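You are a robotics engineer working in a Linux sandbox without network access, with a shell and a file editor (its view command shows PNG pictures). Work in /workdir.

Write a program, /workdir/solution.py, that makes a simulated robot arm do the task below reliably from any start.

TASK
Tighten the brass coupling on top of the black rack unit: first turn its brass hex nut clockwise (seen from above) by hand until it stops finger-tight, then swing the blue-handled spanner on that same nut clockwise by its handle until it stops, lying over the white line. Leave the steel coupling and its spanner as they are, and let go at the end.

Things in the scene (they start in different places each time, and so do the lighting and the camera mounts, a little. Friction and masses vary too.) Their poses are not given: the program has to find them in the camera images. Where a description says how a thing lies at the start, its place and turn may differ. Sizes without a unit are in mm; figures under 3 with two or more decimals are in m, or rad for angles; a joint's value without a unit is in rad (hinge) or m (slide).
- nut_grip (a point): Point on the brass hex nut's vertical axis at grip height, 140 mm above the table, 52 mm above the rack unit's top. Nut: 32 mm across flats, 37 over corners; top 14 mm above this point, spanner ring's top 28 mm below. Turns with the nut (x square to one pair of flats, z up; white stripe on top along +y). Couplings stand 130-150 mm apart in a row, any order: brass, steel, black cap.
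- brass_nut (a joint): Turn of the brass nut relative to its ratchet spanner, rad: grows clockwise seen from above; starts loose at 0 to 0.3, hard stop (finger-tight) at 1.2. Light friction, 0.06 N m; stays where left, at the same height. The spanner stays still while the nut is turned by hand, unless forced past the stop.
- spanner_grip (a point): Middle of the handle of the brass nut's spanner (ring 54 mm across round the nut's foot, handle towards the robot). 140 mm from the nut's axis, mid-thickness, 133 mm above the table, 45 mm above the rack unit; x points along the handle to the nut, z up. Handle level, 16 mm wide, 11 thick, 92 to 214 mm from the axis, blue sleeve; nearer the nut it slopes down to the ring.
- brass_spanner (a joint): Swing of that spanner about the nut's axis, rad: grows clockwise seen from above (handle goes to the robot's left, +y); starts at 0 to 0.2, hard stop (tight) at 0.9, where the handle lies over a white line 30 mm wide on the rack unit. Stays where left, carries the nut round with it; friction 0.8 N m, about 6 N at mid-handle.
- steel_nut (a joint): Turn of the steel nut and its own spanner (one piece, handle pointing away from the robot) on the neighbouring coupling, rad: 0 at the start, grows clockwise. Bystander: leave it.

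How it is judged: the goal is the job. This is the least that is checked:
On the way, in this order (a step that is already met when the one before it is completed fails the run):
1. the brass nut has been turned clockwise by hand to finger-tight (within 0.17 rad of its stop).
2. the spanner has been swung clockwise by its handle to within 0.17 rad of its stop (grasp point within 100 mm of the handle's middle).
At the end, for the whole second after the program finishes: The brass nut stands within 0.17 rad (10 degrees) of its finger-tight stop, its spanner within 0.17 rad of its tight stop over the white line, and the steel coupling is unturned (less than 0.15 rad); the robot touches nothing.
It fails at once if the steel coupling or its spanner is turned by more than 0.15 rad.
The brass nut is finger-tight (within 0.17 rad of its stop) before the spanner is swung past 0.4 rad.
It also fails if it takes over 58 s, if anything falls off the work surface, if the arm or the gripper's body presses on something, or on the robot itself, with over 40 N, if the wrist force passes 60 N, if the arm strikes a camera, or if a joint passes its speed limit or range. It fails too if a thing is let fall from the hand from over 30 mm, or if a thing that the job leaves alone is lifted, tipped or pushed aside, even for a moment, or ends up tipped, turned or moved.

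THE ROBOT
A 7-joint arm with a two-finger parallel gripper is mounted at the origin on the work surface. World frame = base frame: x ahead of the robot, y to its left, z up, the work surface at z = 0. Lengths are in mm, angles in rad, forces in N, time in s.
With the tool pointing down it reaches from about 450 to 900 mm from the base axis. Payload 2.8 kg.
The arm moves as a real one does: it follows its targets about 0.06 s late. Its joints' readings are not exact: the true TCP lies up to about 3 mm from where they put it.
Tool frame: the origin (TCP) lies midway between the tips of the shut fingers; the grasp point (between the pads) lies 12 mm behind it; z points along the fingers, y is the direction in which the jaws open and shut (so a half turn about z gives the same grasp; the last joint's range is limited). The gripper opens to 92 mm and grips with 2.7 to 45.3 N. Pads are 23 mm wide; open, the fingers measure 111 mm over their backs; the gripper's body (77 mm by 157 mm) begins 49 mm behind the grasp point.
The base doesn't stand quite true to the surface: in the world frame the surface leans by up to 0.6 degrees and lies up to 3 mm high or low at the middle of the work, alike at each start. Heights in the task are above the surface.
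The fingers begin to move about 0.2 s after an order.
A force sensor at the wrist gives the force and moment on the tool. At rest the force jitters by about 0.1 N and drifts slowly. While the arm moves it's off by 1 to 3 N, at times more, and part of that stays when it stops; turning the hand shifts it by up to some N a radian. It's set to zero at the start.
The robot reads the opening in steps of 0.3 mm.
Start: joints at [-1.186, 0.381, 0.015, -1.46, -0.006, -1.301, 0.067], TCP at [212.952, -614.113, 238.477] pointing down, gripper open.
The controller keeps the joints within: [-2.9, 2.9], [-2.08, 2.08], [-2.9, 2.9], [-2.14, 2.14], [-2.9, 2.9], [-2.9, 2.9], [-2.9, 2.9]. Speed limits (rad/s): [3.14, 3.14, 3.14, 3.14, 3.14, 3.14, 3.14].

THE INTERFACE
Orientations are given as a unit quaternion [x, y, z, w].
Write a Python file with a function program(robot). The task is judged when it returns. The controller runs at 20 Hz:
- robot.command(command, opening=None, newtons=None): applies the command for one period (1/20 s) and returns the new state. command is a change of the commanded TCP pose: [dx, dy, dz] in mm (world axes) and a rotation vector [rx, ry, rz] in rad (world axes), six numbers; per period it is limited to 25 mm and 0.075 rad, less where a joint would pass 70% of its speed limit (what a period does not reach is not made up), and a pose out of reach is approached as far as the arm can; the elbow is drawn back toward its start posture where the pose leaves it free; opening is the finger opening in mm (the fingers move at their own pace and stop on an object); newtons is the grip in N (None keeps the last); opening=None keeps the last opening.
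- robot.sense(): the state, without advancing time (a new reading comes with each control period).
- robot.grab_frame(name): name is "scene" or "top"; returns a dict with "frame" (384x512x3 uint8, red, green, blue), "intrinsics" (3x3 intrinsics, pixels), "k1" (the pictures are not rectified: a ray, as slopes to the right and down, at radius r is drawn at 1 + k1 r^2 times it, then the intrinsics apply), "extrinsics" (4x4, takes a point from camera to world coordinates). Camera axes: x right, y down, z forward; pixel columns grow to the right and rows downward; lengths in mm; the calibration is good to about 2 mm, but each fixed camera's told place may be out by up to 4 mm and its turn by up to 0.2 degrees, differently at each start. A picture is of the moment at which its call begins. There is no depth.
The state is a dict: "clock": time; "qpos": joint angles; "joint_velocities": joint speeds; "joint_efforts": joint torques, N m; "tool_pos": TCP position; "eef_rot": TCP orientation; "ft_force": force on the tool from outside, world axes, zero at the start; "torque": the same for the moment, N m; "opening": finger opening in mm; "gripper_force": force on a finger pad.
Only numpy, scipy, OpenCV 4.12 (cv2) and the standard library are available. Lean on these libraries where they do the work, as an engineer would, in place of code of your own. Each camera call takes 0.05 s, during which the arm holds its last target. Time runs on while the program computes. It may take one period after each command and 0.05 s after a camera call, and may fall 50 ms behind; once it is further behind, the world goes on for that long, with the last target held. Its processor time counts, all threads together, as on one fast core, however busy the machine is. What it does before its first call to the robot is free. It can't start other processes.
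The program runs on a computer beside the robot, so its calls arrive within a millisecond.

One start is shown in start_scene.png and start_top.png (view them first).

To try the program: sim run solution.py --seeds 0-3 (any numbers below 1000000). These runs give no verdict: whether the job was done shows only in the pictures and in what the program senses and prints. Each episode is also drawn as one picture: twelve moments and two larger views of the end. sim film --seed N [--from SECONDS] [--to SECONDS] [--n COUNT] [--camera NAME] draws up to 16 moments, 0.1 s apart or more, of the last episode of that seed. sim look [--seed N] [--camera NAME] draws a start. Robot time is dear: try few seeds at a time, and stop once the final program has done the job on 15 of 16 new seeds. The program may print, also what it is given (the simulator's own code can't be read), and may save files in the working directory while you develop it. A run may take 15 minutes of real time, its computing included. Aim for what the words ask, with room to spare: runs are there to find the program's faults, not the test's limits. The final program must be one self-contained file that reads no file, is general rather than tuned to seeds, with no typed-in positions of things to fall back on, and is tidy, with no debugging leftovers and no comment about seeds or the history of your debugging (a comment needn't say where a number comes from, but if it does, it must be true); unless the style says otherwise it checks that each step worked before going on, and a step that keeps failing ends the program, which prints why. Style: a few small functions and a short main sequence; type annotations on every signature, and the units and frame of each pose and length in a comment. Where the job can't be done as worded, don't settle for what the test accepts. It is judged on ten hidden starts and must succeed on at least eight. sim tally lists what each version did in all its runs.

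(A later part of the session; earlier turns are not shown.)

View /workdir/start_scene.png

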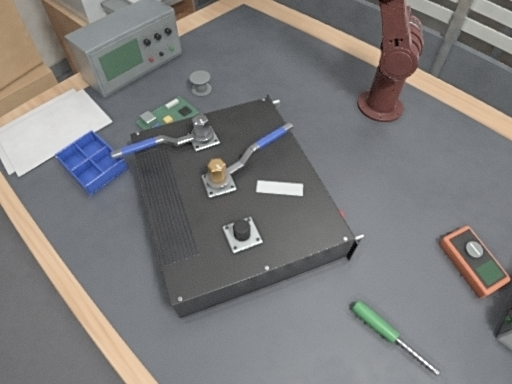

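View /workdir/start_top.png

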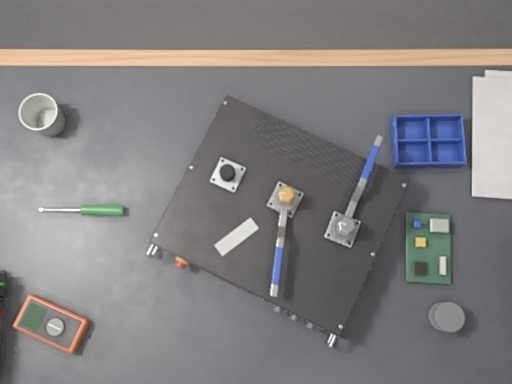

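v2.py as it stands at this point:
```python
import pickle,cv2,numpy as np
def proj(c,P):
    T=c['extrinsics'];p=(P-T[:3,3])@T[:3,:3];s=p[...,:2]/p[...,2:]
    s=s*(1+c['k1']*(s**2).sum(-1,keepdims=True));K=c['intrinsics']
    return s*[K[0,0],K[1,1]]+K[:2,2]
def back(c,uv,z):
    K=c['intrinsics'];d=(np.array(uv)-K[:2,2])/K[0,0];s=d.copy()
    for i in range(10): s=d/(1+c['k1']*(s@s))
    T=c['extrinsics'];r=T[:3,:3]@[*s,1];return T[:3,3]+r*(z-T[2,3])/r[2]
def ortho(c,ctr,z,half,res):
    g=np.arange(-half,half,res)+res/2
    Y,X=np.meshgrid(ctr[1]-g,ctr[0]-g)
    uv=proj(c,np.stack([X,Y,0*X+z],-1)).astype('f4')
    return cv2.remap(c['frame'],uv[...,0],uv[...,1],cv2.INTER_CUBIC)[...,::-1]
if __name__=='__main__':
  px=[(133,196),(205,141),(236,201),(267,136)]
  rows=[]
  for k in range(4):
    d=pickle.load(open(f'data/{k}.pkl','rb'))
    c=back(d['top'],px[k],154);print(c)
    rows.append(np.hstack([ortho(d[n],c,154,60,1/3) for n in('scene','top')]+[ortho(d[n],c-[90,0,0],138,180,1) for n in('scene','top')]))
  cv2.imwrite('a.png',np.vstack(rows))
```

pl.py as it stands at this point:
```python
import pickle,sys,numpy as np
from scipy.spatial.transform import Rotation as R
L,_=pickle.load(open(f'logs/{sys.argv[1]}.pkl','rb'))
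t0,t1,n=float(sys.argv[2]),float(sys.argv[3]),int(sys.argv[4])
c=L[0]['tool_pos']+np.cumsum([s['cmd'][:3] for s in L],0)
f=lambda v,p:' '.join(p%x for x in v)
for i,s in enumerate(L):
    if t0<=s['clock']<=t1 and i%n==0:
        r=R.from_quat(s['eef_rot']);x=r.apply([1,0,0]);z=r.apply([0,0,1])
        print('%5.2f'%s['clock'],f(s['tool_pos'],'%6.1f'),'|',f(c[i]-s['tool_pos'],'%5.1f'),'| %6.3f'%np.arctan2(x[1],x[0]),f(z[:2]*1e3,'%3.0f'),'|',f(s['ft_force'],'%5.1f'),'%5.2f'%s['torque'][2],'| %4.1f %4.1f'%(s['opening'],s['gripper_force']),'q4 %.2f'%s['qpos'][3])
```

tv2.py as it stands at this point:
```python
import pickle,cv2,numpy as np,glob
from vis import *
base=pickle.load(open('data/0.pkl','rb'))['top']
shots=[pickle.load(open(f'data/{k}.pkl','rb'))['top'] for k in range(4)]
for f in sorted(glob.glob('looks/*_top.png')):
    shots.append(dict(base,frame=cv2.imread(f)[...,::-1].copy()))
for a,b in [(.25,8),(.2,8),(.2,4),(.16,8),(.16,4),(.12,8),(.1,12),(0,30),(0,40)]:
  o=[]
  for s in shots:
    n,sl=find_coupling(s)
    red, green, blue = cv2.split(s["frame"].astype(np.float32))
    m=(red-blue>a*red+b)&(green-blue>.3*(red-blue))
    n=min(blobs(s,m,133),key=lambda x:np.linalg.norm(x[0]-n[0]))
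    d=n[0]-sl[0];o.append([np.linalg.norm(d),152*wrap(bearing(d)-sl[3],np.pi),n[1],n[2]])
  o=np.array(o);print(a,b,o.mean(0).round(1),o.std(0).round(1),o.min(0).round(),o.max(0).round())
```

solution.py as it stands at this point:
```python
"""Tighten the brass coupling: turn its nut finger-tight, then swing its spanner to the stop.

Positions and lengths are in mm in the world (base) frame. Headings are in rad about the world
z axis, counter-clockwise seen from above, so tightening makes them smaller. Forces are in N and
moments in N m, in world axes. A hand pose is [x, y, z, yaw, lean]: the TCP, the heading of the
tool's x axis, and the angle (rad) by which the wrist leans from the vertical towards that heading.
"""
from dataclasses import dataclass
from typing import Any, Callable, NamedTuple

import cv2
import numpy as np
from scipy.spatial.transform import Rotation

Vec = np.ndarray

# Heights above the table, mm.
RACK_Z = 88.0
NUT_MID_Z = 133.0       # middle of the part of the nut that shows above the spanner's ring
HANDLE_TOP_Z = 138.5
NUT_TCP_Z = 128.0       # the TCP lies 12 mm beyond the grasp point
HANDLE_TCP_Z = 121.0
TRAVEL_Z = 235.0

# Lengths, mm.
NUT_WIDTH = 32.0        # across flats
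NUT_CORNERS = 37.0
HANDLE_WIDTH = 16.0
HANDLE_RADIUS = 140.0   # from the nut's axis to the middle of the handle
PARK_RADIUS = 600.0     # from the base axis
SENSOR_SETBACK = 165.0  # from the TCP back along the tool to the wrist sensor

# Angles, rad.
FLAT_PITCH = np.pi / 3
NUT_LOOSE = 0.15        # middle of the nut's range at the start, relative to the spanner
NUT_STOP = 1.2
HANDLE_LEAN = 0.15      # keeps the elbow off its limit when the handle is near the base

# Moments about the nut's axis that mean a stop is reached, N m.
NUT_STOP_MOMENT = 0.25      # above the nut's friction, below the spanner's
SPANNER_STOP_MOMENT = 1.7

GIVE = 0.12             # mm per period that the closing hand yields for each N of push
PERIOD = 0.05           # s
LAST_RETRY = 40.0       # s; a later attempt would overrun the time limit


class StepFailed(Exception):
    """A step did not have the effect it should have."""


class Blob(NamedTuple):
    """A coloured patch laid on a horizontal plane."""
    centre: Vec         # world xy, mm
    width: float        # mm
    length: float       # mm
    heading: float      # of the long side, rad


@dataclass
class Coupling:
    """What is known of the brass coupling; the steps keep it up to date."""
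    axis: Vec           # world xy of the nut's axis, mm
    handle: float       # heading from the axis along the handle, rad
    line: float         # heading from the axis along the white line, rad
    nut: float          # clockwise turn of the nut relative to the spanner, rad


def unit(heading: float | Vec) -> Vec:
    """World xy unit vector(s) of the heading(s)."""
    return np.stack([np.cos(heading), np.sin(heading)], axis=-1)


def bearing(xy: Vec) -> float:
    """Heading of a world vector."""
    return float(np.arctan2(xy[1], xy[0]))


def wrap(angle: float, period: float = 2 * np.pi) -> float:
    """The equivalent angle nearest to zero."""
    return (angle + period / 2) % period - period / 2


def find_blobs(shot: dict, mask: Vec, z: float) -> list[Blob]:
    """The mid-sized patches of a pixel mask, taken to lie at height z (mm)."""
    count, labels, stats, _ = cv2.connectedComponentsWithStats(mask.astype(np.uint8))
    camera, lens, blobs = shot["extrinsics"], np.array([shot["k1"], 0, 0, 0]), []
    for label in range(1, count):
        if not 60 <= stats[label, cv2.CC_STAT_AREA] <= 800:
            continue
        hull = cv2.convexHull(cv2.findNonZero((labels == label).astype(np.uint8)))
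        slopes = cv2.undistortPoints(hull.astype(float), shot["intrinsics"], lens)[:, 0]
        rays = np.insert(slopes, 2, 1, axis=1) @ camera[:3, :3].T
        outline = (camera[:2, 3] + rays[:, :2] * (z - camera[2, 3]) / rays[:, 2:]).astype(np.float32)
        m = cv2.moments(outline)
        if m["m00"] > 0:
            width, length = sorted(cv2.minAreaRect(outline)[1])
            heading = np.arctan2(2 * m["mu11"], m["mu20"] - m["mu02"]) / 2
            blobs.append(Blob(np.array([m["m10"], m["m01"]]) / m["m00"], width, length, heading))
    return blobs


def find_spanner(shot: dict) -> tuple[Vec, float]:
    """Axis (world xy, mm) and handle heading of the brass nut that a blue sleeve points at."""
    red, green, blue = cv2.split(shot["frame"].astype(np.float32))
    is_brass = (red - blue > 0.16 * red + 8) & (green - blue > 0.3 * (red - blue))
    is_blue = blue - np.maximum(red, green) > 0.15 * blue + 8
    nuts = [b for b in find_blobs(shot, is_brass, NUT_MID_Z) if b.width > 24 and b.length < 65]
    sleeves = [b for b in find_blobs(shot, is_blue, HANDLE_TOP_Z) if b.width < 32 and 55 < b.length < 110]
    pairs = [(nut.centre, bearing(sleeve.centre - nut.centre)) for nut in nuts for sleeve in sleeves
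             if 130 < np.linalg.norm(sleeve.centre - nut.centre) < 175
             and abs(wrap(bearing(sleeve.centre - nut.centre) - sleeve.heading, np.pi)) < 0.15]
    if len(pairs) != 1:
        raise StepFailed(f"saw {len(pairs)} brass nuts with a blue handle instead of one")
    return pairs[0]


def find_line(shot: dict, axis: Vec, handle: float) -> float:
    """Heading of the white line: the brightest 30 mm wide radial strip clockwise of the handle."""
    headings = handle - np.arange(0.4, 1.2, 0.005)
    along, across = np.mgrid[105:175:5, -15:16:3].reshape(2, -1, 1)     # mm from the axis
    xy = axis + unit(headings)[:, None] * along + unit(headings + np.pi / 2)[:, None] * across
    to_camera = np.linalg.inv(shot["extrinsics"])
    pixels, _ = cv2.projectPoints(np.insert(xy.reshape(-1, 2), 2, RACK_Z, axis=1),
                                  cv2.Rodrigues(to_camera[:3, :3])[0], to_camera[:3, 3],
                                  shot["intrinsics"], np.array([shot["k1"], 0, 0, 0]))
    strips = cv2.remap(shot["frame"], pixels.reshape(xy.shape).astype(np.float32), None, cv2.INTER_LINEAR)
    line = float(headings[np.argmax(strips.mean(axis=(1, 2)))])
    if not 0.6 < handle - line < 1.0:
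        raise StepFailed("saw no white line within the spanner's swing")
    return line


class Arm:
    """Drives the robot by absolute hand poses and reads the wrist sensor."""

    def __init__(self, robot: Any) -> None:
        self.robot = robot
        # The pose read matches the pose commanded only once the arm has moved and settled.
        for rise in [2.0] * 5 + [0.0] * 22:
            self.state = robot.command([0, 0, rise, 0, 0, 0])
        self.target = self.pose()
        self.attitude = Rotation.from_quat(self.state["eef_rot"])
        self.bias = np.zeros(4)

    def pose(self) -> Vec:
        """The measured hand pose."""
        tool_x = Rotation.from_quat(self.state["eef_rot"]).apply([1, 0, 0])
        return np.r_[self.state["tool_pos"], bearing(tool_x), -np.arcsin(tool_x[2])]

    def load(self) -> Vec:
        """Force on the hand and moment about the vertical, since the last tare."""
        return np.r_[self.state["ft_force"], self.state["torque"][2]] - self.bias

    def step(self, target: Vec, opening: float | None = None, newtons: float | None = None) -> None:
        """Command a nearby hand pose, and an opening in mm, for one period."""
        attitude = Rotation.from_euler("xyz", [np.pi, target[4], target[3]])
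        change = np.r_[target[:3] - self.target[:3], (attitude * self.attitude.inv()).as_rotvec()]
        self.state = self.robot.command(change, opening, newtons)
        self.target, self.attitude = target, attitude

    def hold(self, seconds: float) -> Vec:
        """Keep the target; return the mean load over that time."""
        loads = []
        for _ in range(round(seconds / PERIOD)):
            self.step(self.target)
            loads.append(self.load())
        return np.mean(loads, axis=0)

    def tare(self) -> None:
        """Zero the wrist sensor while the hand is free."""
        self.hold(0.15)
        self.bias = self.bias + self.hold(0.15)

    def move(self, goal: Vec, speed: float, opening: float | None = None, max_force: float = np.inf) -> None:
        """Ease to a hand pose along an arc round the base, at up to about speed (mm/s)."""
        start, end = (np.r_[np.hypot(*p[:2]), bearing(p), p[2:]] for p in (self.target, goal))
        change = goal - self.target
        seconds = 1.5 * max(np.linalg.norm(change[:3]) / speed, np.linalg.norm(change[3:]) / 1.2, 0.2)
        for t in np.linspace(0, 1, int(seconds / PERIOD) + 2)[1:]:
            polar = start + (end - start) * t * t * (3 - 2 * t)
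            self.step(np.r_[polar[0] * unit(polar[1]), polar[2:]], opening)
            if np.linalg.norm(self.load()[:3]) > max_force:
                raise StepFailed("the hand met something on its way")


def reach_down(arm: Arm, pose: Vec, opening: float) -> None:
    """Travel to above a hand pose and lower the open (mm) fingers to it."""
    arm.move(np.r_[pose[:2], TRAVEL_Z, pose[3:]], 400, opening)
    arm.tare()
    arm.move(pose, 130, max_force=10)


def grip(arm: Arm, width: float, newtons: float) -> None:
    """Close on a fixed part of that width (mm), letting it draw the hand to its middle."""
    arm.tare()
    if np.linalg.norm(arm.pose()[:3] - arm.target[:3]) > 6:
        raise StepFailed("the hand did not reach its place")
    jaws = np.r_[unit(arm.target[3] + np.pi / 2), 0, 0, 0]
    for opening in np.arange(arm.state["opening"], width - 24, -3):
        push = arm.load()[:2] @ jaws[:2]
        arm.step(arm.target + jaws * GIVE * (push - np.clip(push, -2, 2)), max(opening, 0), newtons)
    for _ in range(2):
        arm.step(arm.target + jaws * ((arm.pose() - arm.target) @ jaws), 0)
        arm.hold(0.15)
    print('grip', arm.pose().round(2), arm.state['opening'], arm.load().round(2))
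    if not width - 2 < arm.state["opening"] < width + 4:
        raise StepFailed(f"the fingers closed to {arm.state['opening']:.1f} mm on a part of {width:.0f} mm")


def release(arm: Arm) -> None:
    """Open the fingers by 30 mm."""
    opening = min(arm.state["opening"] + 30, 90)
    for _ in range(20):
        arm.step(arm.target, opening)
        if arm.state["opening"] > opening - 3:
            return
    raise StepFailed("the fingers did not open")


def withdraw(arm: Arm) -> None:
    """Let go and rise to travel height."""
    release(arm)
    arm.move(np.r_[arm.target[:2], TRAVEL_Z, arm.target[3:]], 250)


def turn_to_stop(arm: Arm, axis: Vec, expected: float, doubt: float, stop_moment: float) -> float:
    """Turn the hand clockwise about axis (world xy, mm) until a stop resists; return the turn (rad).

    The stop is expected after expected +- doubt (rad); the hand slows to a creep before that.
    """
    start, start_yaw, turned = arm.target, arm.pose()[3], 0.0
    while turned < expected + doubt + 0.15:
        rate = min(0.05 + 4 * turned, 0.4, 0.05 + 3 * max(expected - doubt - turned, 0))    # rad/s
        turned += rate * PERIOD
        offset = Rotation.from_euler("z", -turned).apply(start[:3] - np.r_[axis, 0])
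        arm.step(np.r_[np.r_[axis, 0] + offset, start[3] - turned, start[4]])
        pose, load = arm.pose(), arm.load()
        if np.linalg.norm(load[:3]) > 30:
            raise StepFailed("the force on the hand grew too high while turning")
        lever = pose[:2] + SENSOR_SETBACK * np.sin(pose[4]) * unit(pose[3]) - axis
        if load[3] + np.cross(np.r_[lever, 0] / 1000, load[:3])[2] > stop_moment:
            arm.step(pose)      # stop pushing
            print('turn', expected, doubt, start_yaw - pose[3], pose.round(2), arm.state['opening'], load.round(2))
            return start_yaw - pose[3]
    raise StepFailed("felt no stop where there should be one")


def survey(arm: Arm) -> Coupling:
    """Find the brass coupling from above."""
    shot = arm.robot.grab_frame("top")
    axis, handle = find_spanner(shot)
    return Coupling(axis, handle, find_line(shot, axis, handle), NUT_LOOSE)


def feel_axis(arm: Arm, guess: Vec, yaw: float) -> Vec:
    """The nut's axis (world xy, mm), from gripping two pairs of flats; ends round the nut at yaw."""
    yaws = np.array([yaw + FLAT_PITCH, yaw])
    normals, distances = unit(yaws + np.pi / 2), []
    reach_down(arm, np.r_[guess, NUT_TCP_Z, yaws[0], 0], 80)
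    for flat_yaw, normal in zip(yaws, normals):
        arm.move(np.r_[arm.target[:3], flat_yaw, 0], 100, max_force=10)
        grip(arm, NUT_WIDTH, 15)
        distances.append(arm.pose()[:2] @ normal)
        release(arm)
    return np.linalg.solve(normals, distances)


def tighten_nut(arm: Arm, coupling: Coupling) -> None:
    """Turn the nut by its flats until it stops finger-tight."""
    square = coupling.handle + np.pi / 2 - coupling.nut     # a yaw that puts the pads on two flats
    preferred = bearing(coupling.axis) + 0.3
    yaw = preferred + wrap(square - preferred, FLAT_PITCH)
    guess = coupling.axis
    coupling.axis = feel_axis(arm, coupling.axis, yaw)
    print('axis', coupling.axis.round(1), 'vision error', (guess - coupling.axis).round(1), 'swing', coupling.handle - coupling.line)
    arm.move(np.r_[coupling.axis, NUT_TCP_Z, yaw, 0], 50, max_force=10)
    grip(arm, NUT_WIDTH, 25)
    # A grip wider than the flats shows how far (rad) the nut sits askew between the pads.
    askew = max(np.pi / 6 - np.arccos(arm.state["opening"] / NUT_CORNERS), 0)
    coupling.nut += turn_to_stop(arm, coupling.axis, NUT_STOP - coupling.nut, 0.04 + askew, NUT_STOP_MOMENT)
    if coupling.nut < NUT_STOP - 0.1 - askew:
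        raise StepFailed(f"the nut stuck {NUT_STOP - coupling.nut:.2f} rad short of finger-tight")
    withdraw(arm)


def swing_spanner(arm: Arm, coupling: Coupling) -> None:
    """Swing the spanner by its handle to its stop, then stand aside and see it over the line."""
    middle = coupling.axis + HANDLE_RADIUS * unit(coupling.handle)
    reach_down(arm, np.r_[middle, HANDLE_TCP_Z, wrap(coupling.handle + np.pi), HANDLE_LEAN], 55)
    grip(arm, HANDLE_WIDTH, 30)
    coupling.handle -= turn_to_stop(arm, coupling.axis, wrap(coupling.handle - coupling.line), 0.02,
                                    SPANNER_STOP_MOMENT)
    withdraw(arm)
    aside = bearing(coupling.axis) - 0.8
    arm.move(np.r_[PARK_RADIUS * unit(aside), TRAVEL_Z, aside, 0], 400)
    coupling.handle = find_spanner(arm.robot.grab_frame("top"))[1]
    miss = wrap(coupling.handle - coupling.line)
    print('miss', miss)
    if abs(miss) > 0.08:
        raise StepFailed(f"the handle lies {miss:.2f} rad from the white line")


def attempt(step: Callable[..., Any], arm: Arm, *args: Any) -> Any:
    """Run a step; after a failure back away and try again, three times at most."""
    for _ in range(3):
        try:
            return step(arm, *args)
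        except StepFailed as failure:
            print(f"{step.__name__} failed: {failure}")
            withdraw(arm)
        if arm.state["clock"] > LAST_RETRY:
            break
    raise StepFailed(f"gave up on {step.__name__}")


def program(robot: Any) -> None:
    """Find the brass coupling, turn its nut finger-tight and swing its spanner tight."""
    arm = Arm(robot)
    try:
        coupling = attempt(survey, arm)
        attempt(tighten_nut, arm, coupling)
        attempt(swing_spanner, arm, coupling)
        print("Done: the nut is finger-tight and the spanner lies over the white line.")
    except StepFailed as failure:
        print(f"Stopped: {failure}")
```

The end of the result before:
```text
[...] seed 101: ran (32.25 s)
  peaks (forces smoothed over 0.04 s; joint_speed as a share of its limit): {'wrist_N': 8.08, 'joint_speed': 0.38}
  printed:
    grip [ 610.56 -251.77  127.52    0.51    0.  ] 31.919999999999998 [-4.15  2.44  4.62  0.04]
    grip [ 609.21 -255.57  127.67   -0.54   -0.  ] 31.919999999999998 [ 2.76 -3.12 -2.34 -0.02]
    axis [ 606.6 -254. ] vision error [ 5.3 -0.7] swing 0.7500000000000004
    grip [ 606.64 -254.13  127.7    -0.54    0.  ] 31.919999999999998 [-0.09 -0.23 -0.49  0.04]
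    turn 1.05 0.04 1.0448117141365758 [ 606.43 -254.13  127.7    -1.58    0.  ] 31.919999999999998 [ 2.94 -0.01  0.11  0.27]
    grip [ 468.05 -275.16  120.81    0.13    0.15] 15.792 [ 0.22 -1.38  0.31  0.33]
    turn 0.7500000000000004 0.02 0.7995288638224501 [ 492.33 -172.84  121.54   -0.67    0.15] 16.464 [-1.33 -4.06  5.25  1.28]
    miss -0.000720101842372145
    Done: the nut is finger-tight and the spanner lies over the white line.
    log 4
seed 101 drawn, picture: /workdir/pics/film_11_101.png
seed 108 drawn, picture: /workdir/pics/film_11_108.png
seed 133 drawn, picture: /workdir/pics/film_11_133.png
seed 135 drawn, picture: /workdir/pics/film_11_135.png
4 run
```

```bash
cd /workdir; cat > an.py <<'E'
import pickle,sys,numpy as np,cv2
import solution as s
from v2 import ortho
rows=[]
for k in sys.argv[1:]:
    L,S=pickle.load(open(f'logs/{k}.pkl','rb'))
    t=np.array([x['clock'] for x in L]);F=np.array([x['ft_force'] for x in L]);M=np.array([x['torque'][2] for x in L]);o=np.array([x['opening'] for x in L]);q=np.array([x['qpos'] for x in L])
    i=np.linalg.norm(F,axis=1).argmax()
    print(k,'peak at',t[i],F[i].round(1),o[i],'nut Mz max %.2f'%M[(o>30)&(o<36)&(t<21)].max(),'|q|max',abs(q).max(0).round(2))
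    a,h=s.find_spanner(S[-2]);T=[]
    for sh in (S[-2],S[-1]):
        im=ortho(sh,a,154,35,1/4).copy()
        P=lambda d:(int(round((139.5-4*d[1])*16)),int(round((139.5-4*d[0])*16)))
        u=s.unit(h-np.pi/2-1.2);cv2.line(im,P(20*u),P(34*u),(0,0,255),1,16,4);T.append(im)
    T.append(ortho(S[-2],a-[80,-40,0][:2],138,175,1.25))
    rows.append(np.hstack(T))
if len(rows)%2:rows.append(rows[0]*0)
cv2.imwrite('a.png',np.vstack([np.hstack(rows[i:i+2]) for i in range(0,len(rows),2)]))
E
python3 an.py 3 4 5 6; python3 pl.py 6 0 1.4 2;python3 pl.py 6 6.5 8.4 1
```

View /workdir/a.png

```text
3 peak at 26.7 [-9.3 -4.   8.9] 15.792 nut Mz max 0.33 |q|max [1.19 0.38 0.44 2.02 0.17 1.36 1.3 ]
4 peak at 28.1 [-1.4 -4.1  7.2] 16.464 nut Mz max 0.25 |q|max [1.19 0.5  0.37 1.81 0.13 1.38 1.23]
5 peak at 8.15 [-14.9  -1.    9.9] 36.96 nut Mz max 0.36 |q|max [1.19 0.45 0.49 1.89 0.16 1.37 1.31]
6 peak at 7.25 [-13.9   6.3  10.4] 33.936 nut Mz max 0.42 |q|max [1.19 0.59 0.4  1.69 0.18 1.41 1.1 ]
 0.05  215.8 -612.3  237.1 |   0.0   0.0   2.0 | -1.235   3   3 |  -0.1   0.0  -0.1  0.00 | 91.7  0.0 q4 -1.46
 0.15  215.5 -611.7  239.9 |   0.3  -0.5   3.2 | -1.235   2   4 |   0.4   0.3   0.1 -0.01 | 91.7  0.0 q4 -1.46
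 0.25  215.0 -612.1  245.0 |   0.8  -0.2   2.2 | -1.235   1   4 |  -0.2  -0.1   0.1 -0.01 | 91.7  0.0 q4 -1.45
 0.35  214.7 -613.0  248.2 |   1.1   0.7  -1.0 | -1.235   1   1 |   0.1  -0.1  -0.1  0.00 | 91.7  0.0 q4 -1.45
 0.45  214.1 -613.2  248.3 |   1.7   1.0  -1.2 | -1.236   1   1 |   0.2  -0.0  -0.3 -0.01 | 91.7  0.0 q4 -1.45
 0.55  213.5 -613.6  248.5 |   2.3   1.3  -1.3 | -1.236   0   1 |   0.2  -0.1  -0.2  0.00 | 91.7  0.0 q4 -1.45
 0.65  213.2 -613.8  248.6 |   2.6   1.5  -1.5 | -1.237   0   0 |   0.0   0.4  -0.3  0.00 | 91.7  0.0 q4 -1.45
 0.75  213.0 -613.9  248.7 |   2.8   1.6  -1.6 | -1.237   0   0 |  -0.1   0.1  -0.4  0.00 | 91.7  0.0 q4 -1.45
 0.85  212.9 -614.0  248.7 |   2.9   1.7  -1.6 | -1.237   0   0 |  -0.0   0.0  -0.3 -0.00 | 91.7  0.0 q4 -1.45
 0.95  212.9 -614.0  248.7 |   3.0   1.7  -1.6 | -1.237   0  -0 |  -0.1   0.1  -0.2 -0.01 | 91.7  0.0 q4 -1.45
 1.05  212.9 -614.0  248.8 |   3.0   1.8  -1.6 | -1.237   0  -0 |   0.1   0.1  -0.2  0.00 | 91.7  0.0 q4 -1.45
 1.15  212.9 -614.0  248.8 |   3.0   1.8  -1.7 | -1.237   0  -0 |   0.1  -0.1  -0.4  0.01 | 91.7  0.0 q4 -1.45
 1.25  212.8 -614.1  248.8 |   3.0   1.8  -1.7 | -1.237   0  -0 |  -0.1   0.1  -0.0 -0.00 | 91.7  0.0 q4 -1.45
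 1.35  212.8 -614.1  248.8 |   3.0   1.8  -1.7 | -1.237   0  -0 |  -0.0  -0.2  -0.3 -0.00 | 91.7  0.0 q4 -1.45
 6.50  660.7 -264.6  127.7 |   3.0   1.8  -1.3 |  0.818  -0  -0 |   0.4  -1.5   0.0 -0.00 | 78.0  0.0 q4 -1.43
 6.55  660.8 -264.6  127.7 |   3.0   1.8  -1.3 |  0.818  -0  -0 |   0.5  -1.5   0.1  0.00 | 75.6  0.0 q4 -1.43
 6.60  660.8 -264.6  127.7 |   2.9   1.8  -1.3 |  0.818  -0  -0 |   0.5  -1.5  -0.1 -0.00 | 72.6  0.0 q4 -1.43
 6.65  660.8 -264.6  127.7 |   2.9   1.8  -1.3 |  0.818  -0  -0 |   0.7  -1.6  -0.1  0.01 | 69.6  0.0 q4 -1.43
 6.70  660.8 -264.6  127.7 |   2.9   1.8  -1.3 |  0.818  -0  -0 |   0.5  -1.4  -0.1  0.01 | 66.5  0.0 q4 -1.43
 6.75  660.8 -264.6  127.7 |   2.9   1.8  -1.3 |  0.818  -0  -0 |   0.3  -1.7  -0.1 -0.01 | 63.5  0.0 q4 -1.43
 6.80  660.8 -264.6  127.7 |   2.9   1.8  -1.4 |  0.818  -0  -0 |   0.5  -1.5  -0.2 -0.01 | 60.8  0.0 q4 -1.43
 6.85  660.8 -264.6  127.7 |   2.9   1.8  -1.4 |  0.818  -0  -0 |   0.6  -1.6   0.1  0.01 | 57.8  0.0 q4 -1.43
 6.90  660.8 -264.6  127.7 |   2.9   1.8  -1.4 |  0.818  -0  -0 |   0.3  -1.7  -0.0 -0.01 | 54.8  0.0 q4 -1.43
 6.95  660.8 -264.6  127.7 |   2.9   1.8  -1.4 |  0.818  -0  -0 |   0.3  -1.6  -0.0  0.00 | 51.7  0.0 q4 -1.43
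 7.00  660.8 -264.6  127.7 |   2.9   1.8  -1.4 |  0.818  -0  -0 |   0.5  -1.7  -0.1  0.00 | 48.7  0.0 q4 -1.43
 7.05  660.8 -264.6  127.7 |   2.9   1.8  -1.4 |  0.818  -0  -0 |   0.5  -1.4   0.0  0.01 | 45.7  0.0 q4 -1.43
 7.10  659.9 -263.8  127.6 |   3.9   1.0  -1.3 |  0.815  -3   2 |  -4.1   0.7   1.3  0.01 | 42.7  2.6 q4 -1.43
 7.15  658.8 -262.8  127.5 |   4.6   0.3  -1.2 |  0.814  -6   4 |  -8.6   3.4   4.5  0.01 | 39.6  5.0 q4 -1.43
 7.20  657.8 -261.9  127.4 |   4.9  -0.0  -1.1 |  0.814 -10   5 | -12.7   5.5   8.6  0.00 | 37.0  7.3 q4 -1.43
 7.25  656.7 -260.8  127.3 |   4.9   0.0  -1.0 |  0.815 -12   6 | -13.9   6.3  10.4  0.00 | 33.9  8.0 q4 -1.43
 7.30  656.0 -260.2  127.4 |   4.4   0.5  -1.0 |  0.814 -12   5 | -10.0   3.5   8.1 -0.01 | 31.9 15.0 q4 -1.44
 7.35  655.9 -260.1  127.4 |   3.6   1.2  -1.1 |  0.814  -9   4 |  -7.0   1.9   6.0 -0.03 | 31.9 15.0 q4 -1.44
 7.40  655.9 -260.1  127.4 |   3.1   1.7  -1.1 |  0.814  -7   2 |  -4.8   0.6   5.1 -0.04 | 31.9 15.0 q4 -1.44
 7.45  655.9 -260.1  127.5 |   3.0   1.8  -1.1 |  0.813  -5   2 |  -3.8   0.0   4.7 -0.03 | 31.9 15.0 q4 -1.44
 7.50  655.9 -260.1  127.5 |   3.0   1.8  -1.1 |  0.813  -5   2 |  -3.8   0.2   5.1 -0.04 | 31.9 15.0 q4 -1.44
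 7.55  655.9 -260.1  127.4 |   3.0   1.8  -1.1 |  0.813  -4   2 |  -3.7   0.4   5.2 -0.04 | 31.9 15.0 q4 -1.44
 7.60  655.9 -260.1  127.5 |   3.0   1.8  -1.1 |  0.814  -4   2 |  -3.7   0.2   4.9 -0.05 | 31.9 15.0 q4 -1.44
 7.65  655.9 -260.1  127.5 |   3.0   1.8  -1.1 |  0.814  -4   1 |  -3.7   0.3   5.0 -0.05 | 31.9 15.1 q4 -1.44
 7.70  655.9 -260.1  127.4 |   3.0   1.8  -1.1 |  0.814  -3   1 |  -3.8   0.2   4.8 -0.04 | 31.9 15.1 q4 -1.44
 7.75  655.9 -260.1  127.4 |   3.0   1.8  -1.1 |  0.815  -3   1 |  -3.9   0.2   5.1 -0.05 | 31.9 15.1 q4 -1.44
 7.80  655.9 -260.1  127.4 |   3.0   1.8  -1.1 |  0.815  -3   1 |  -3.7   0.1   5.1 -0.05 | 31.9 15.1 q4 -1.44
 7.85  655.9 -260.1  127.4 |   3.0   1.8  -1.1 |  0.815  -2   1 |  -3.3  -0.0   4.7 -0.05 | 31.9 15.1 q4 -1.44
 7.90  655.9 -260.1  127.4 |   3.0   1.8  -1.1 |  0.816  -2   1 |  -3.6  -0.0   4.6 -0.05 | 31.9 15.1 q4 -1.44
 7.95  655.9 -260.1  127.4 |   3.0   1.8  -1.1 |  0.816  -2   1 |  -3.3   0.2   4.4 -0.04 | 31.9 15.1 q4 -1.44
 8.00  655.9 -260.1  127.4 |   3.0   1.8  -1.1 |  0.816  -2   1 |  -3.4   0.2   4.0 -0.05 | 31.9 15.1 q4 -1.44
 8.05  658.0 -261.0  127.3 |   0.9   2.7  -1.0 |  0.822   5  -2 |   0.7  -2.2  -0.3  0.00 | 37.6  0.0 q4 -1.44
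 8.10  658.8 -261.2  127.5 |   0.2   2.9  -1.2 |  0.821   8  -3 |   0.7  -1.4  -0.1 -0.01 | 47.7  0.0 q4 -1.44
 8.15  657.3 -260.5  127.3 |   1.6   2.2  -1.0 |  0.820   4  -1 |   0.7  -1.6  -0.7 -0.01 | 56.8  0.0 q4 -1.44
 8.20  656.6 -260.4  127.5 |   2.3   2.1  -1.2 |  0.820   1  -1 |   0.6  -1.5  -0.1  0.01 | 60.1  0.0 q4 -1.44
 8.25  656.9 -260.4  127.4 |   2.1   2.1  -1.1 |  0.819   2  -1 |   0.6  -1.5  -0.2 -0.00 | 61.2  0.0 q4 -1.44
 8.30  656.7 -260.4  127.5 |   2.2   2.1  -1.2 |  0.814   3  -1 |   0.7  -1.9   0.0  0.02 | 61.8  0.0 q4 -1.44
 8.35  656.3 -260.3  127.5 |   2.6   2.0  -1.1 |  0.802   2  -1 |   0.6  -1.5  -0.1  0.01 | 61.8  0.0 q4 -1.44
 8.40  655.9 -260.2  127.6 |   3.1   1.9  -1.2 |  0.783   1  -1 |   0.4  -1.8   0.2  0.00 | 61.8  0.0 q4 -1.44
```

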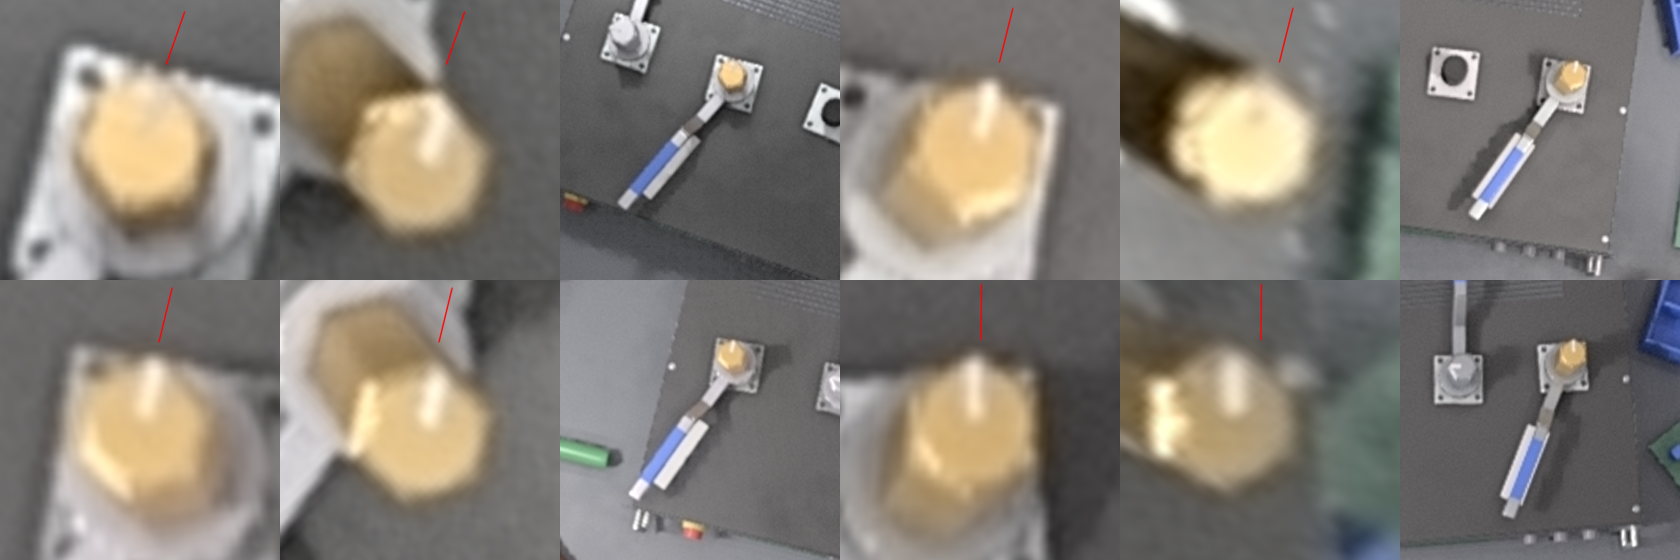

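```bash
cd /workdir; python3 - <<'E'
import re
s=open('solution.py').read()
def rep(a,b):
    global s
    assert s.count(a)==1,a
    s=s.replace(a,b)
s=re.sub(r"^ *print\('.*\n","",s,flags=re.M)
rep('    guess = coupling.axis\n','')
rep('width - 24, -3)','width - 16, -2)')
rep('GIVE = 0.12 ','GIVE = 0.15 ')
rep('by 30 mm."""','by 40 mm."""'); rep('["opening"] + 30, 90','["opening"] + 40, 90')
rep('stop_moment: float) -> float:','stop_moment: float) -> None:')
rep('until a stop resists; return the turn (rad).','until a stop resists with stop_moment (N m).')
rep('start, start_yaw, turned = arm.target, arm.pose()[3], 0.0','start, turned = arm.target, 0.0')
rep('return start_yaw - pose[3]','return')
rep('''    coupling.nut += turn_to_stop(arm, coupling.axis, NUT_STOP - coupling.nut, 0.04 + askew, NUT_STOP_MOMENT)
''','''    try:
        turn_to_stop(arm, coupling.axis, NUT_STOP - coupling.nut, 0.05 + askew, NUT_STOP_MOMENT)
    finally:
        coupling.nut = min(coupling.nut + yaw - arm.pose()[3], NUT_STOP)
''')
rep('''    coupling.handle -= turn_to_stop(arm, coupling.axis, wrap(coupling.handle - coupling.line), 0.02,
                                    SPANNER_STOP_MOMENT)
''','''    try:
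        turn_to_stop(arm, coupling.axis, wrap(coupling.handle - coupling.line), 0.02, SPANNER_STOP_MOMENT)
    finally:
        coupling.handle = bearing(arm.pose()[:2] - coupling.axis)
''')
rep('LAST_RETRY = 40.0 ','LAST_RETRY = 42.0 ')
open('solution.py','w').write(s)
E
for s in $(seq 140 339); do f=$(sim look --seed $s --camera top | sed 's/picture: //'); mv $f looks/${s}_top.png; done
cat > tv3.py <<'E'
import pickle,cv2,numpy as np,glob,time
import solution as s
base=pickle.load(open('data/0.pkl','rb'))['top'];o=[]
for f in sorted(glob.glob('looks/*_top.png')):
    sh=dict(base,frame=cv2.imread(f)[...,::-1].copy())
    try:
        a,h=s.find_spanner(sh);l=s.find_line(sh,a,h)
        o.append([int(f[6:9]),*a,np.hypot(*a),np.linalg.norm(a+140*s.unit(h)),h-l,np.hypot(*(a-[850,275])),s.wrap(h+np.pi)])
    except s.StepFailed as e:print(f,e)
o=np.array(o);np.set_printoptions(suppress=True,precision=2)
print(len(o));print(o.min(0),o.max(0))
for c in (4,6):print(o[np.argsort(o[:,c])[:4]])
print(o[np.argsort(-o[:,3])[:3]])
E
python3 tv3.py
```

```text
240
[ 100.    511.82 -287.22  531.82  403.13    0.68  189.89   -0.35] [339.   746.47 259.47 746.54 643.     0.9  629.78   1.1 ]
[[ 156.    517.39  165.2   543.12  403.13    0.87  350.26    0.3 ]
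 [ 321.    531.98 -146.8   551.86  417.14    0.74  528.25   -0.03]
 [ 108.    559.18   14.84  559.38  419.5     0.73  390.2    -0.01]
 [ 182.    542.91 -109.41  553.83  419.7     0.76  492.01    0.05]]
[[194.   670.74 212.34 703.55 570.51   0.77 189.89   0.59]
 [110.   654.81 201.55 685.12 545.19   0.75 208.55   0.33]
 [295.   710.38 118.26 720.16 586.27   0.81 209.91   0.43]
 [217.   726.86  99.42 733.63 595.74   0.87 214.46   0.29]]
[[136.   746.47  10.12 746.54 606.59   0.86 284.39   0.04]
 [198.   744.49  47.31 745.99 605.99   0.87 250.95   0.06]
 [189.   738.4  -92.08 744.12 615.85   0.69 383.67   0.25]]
```

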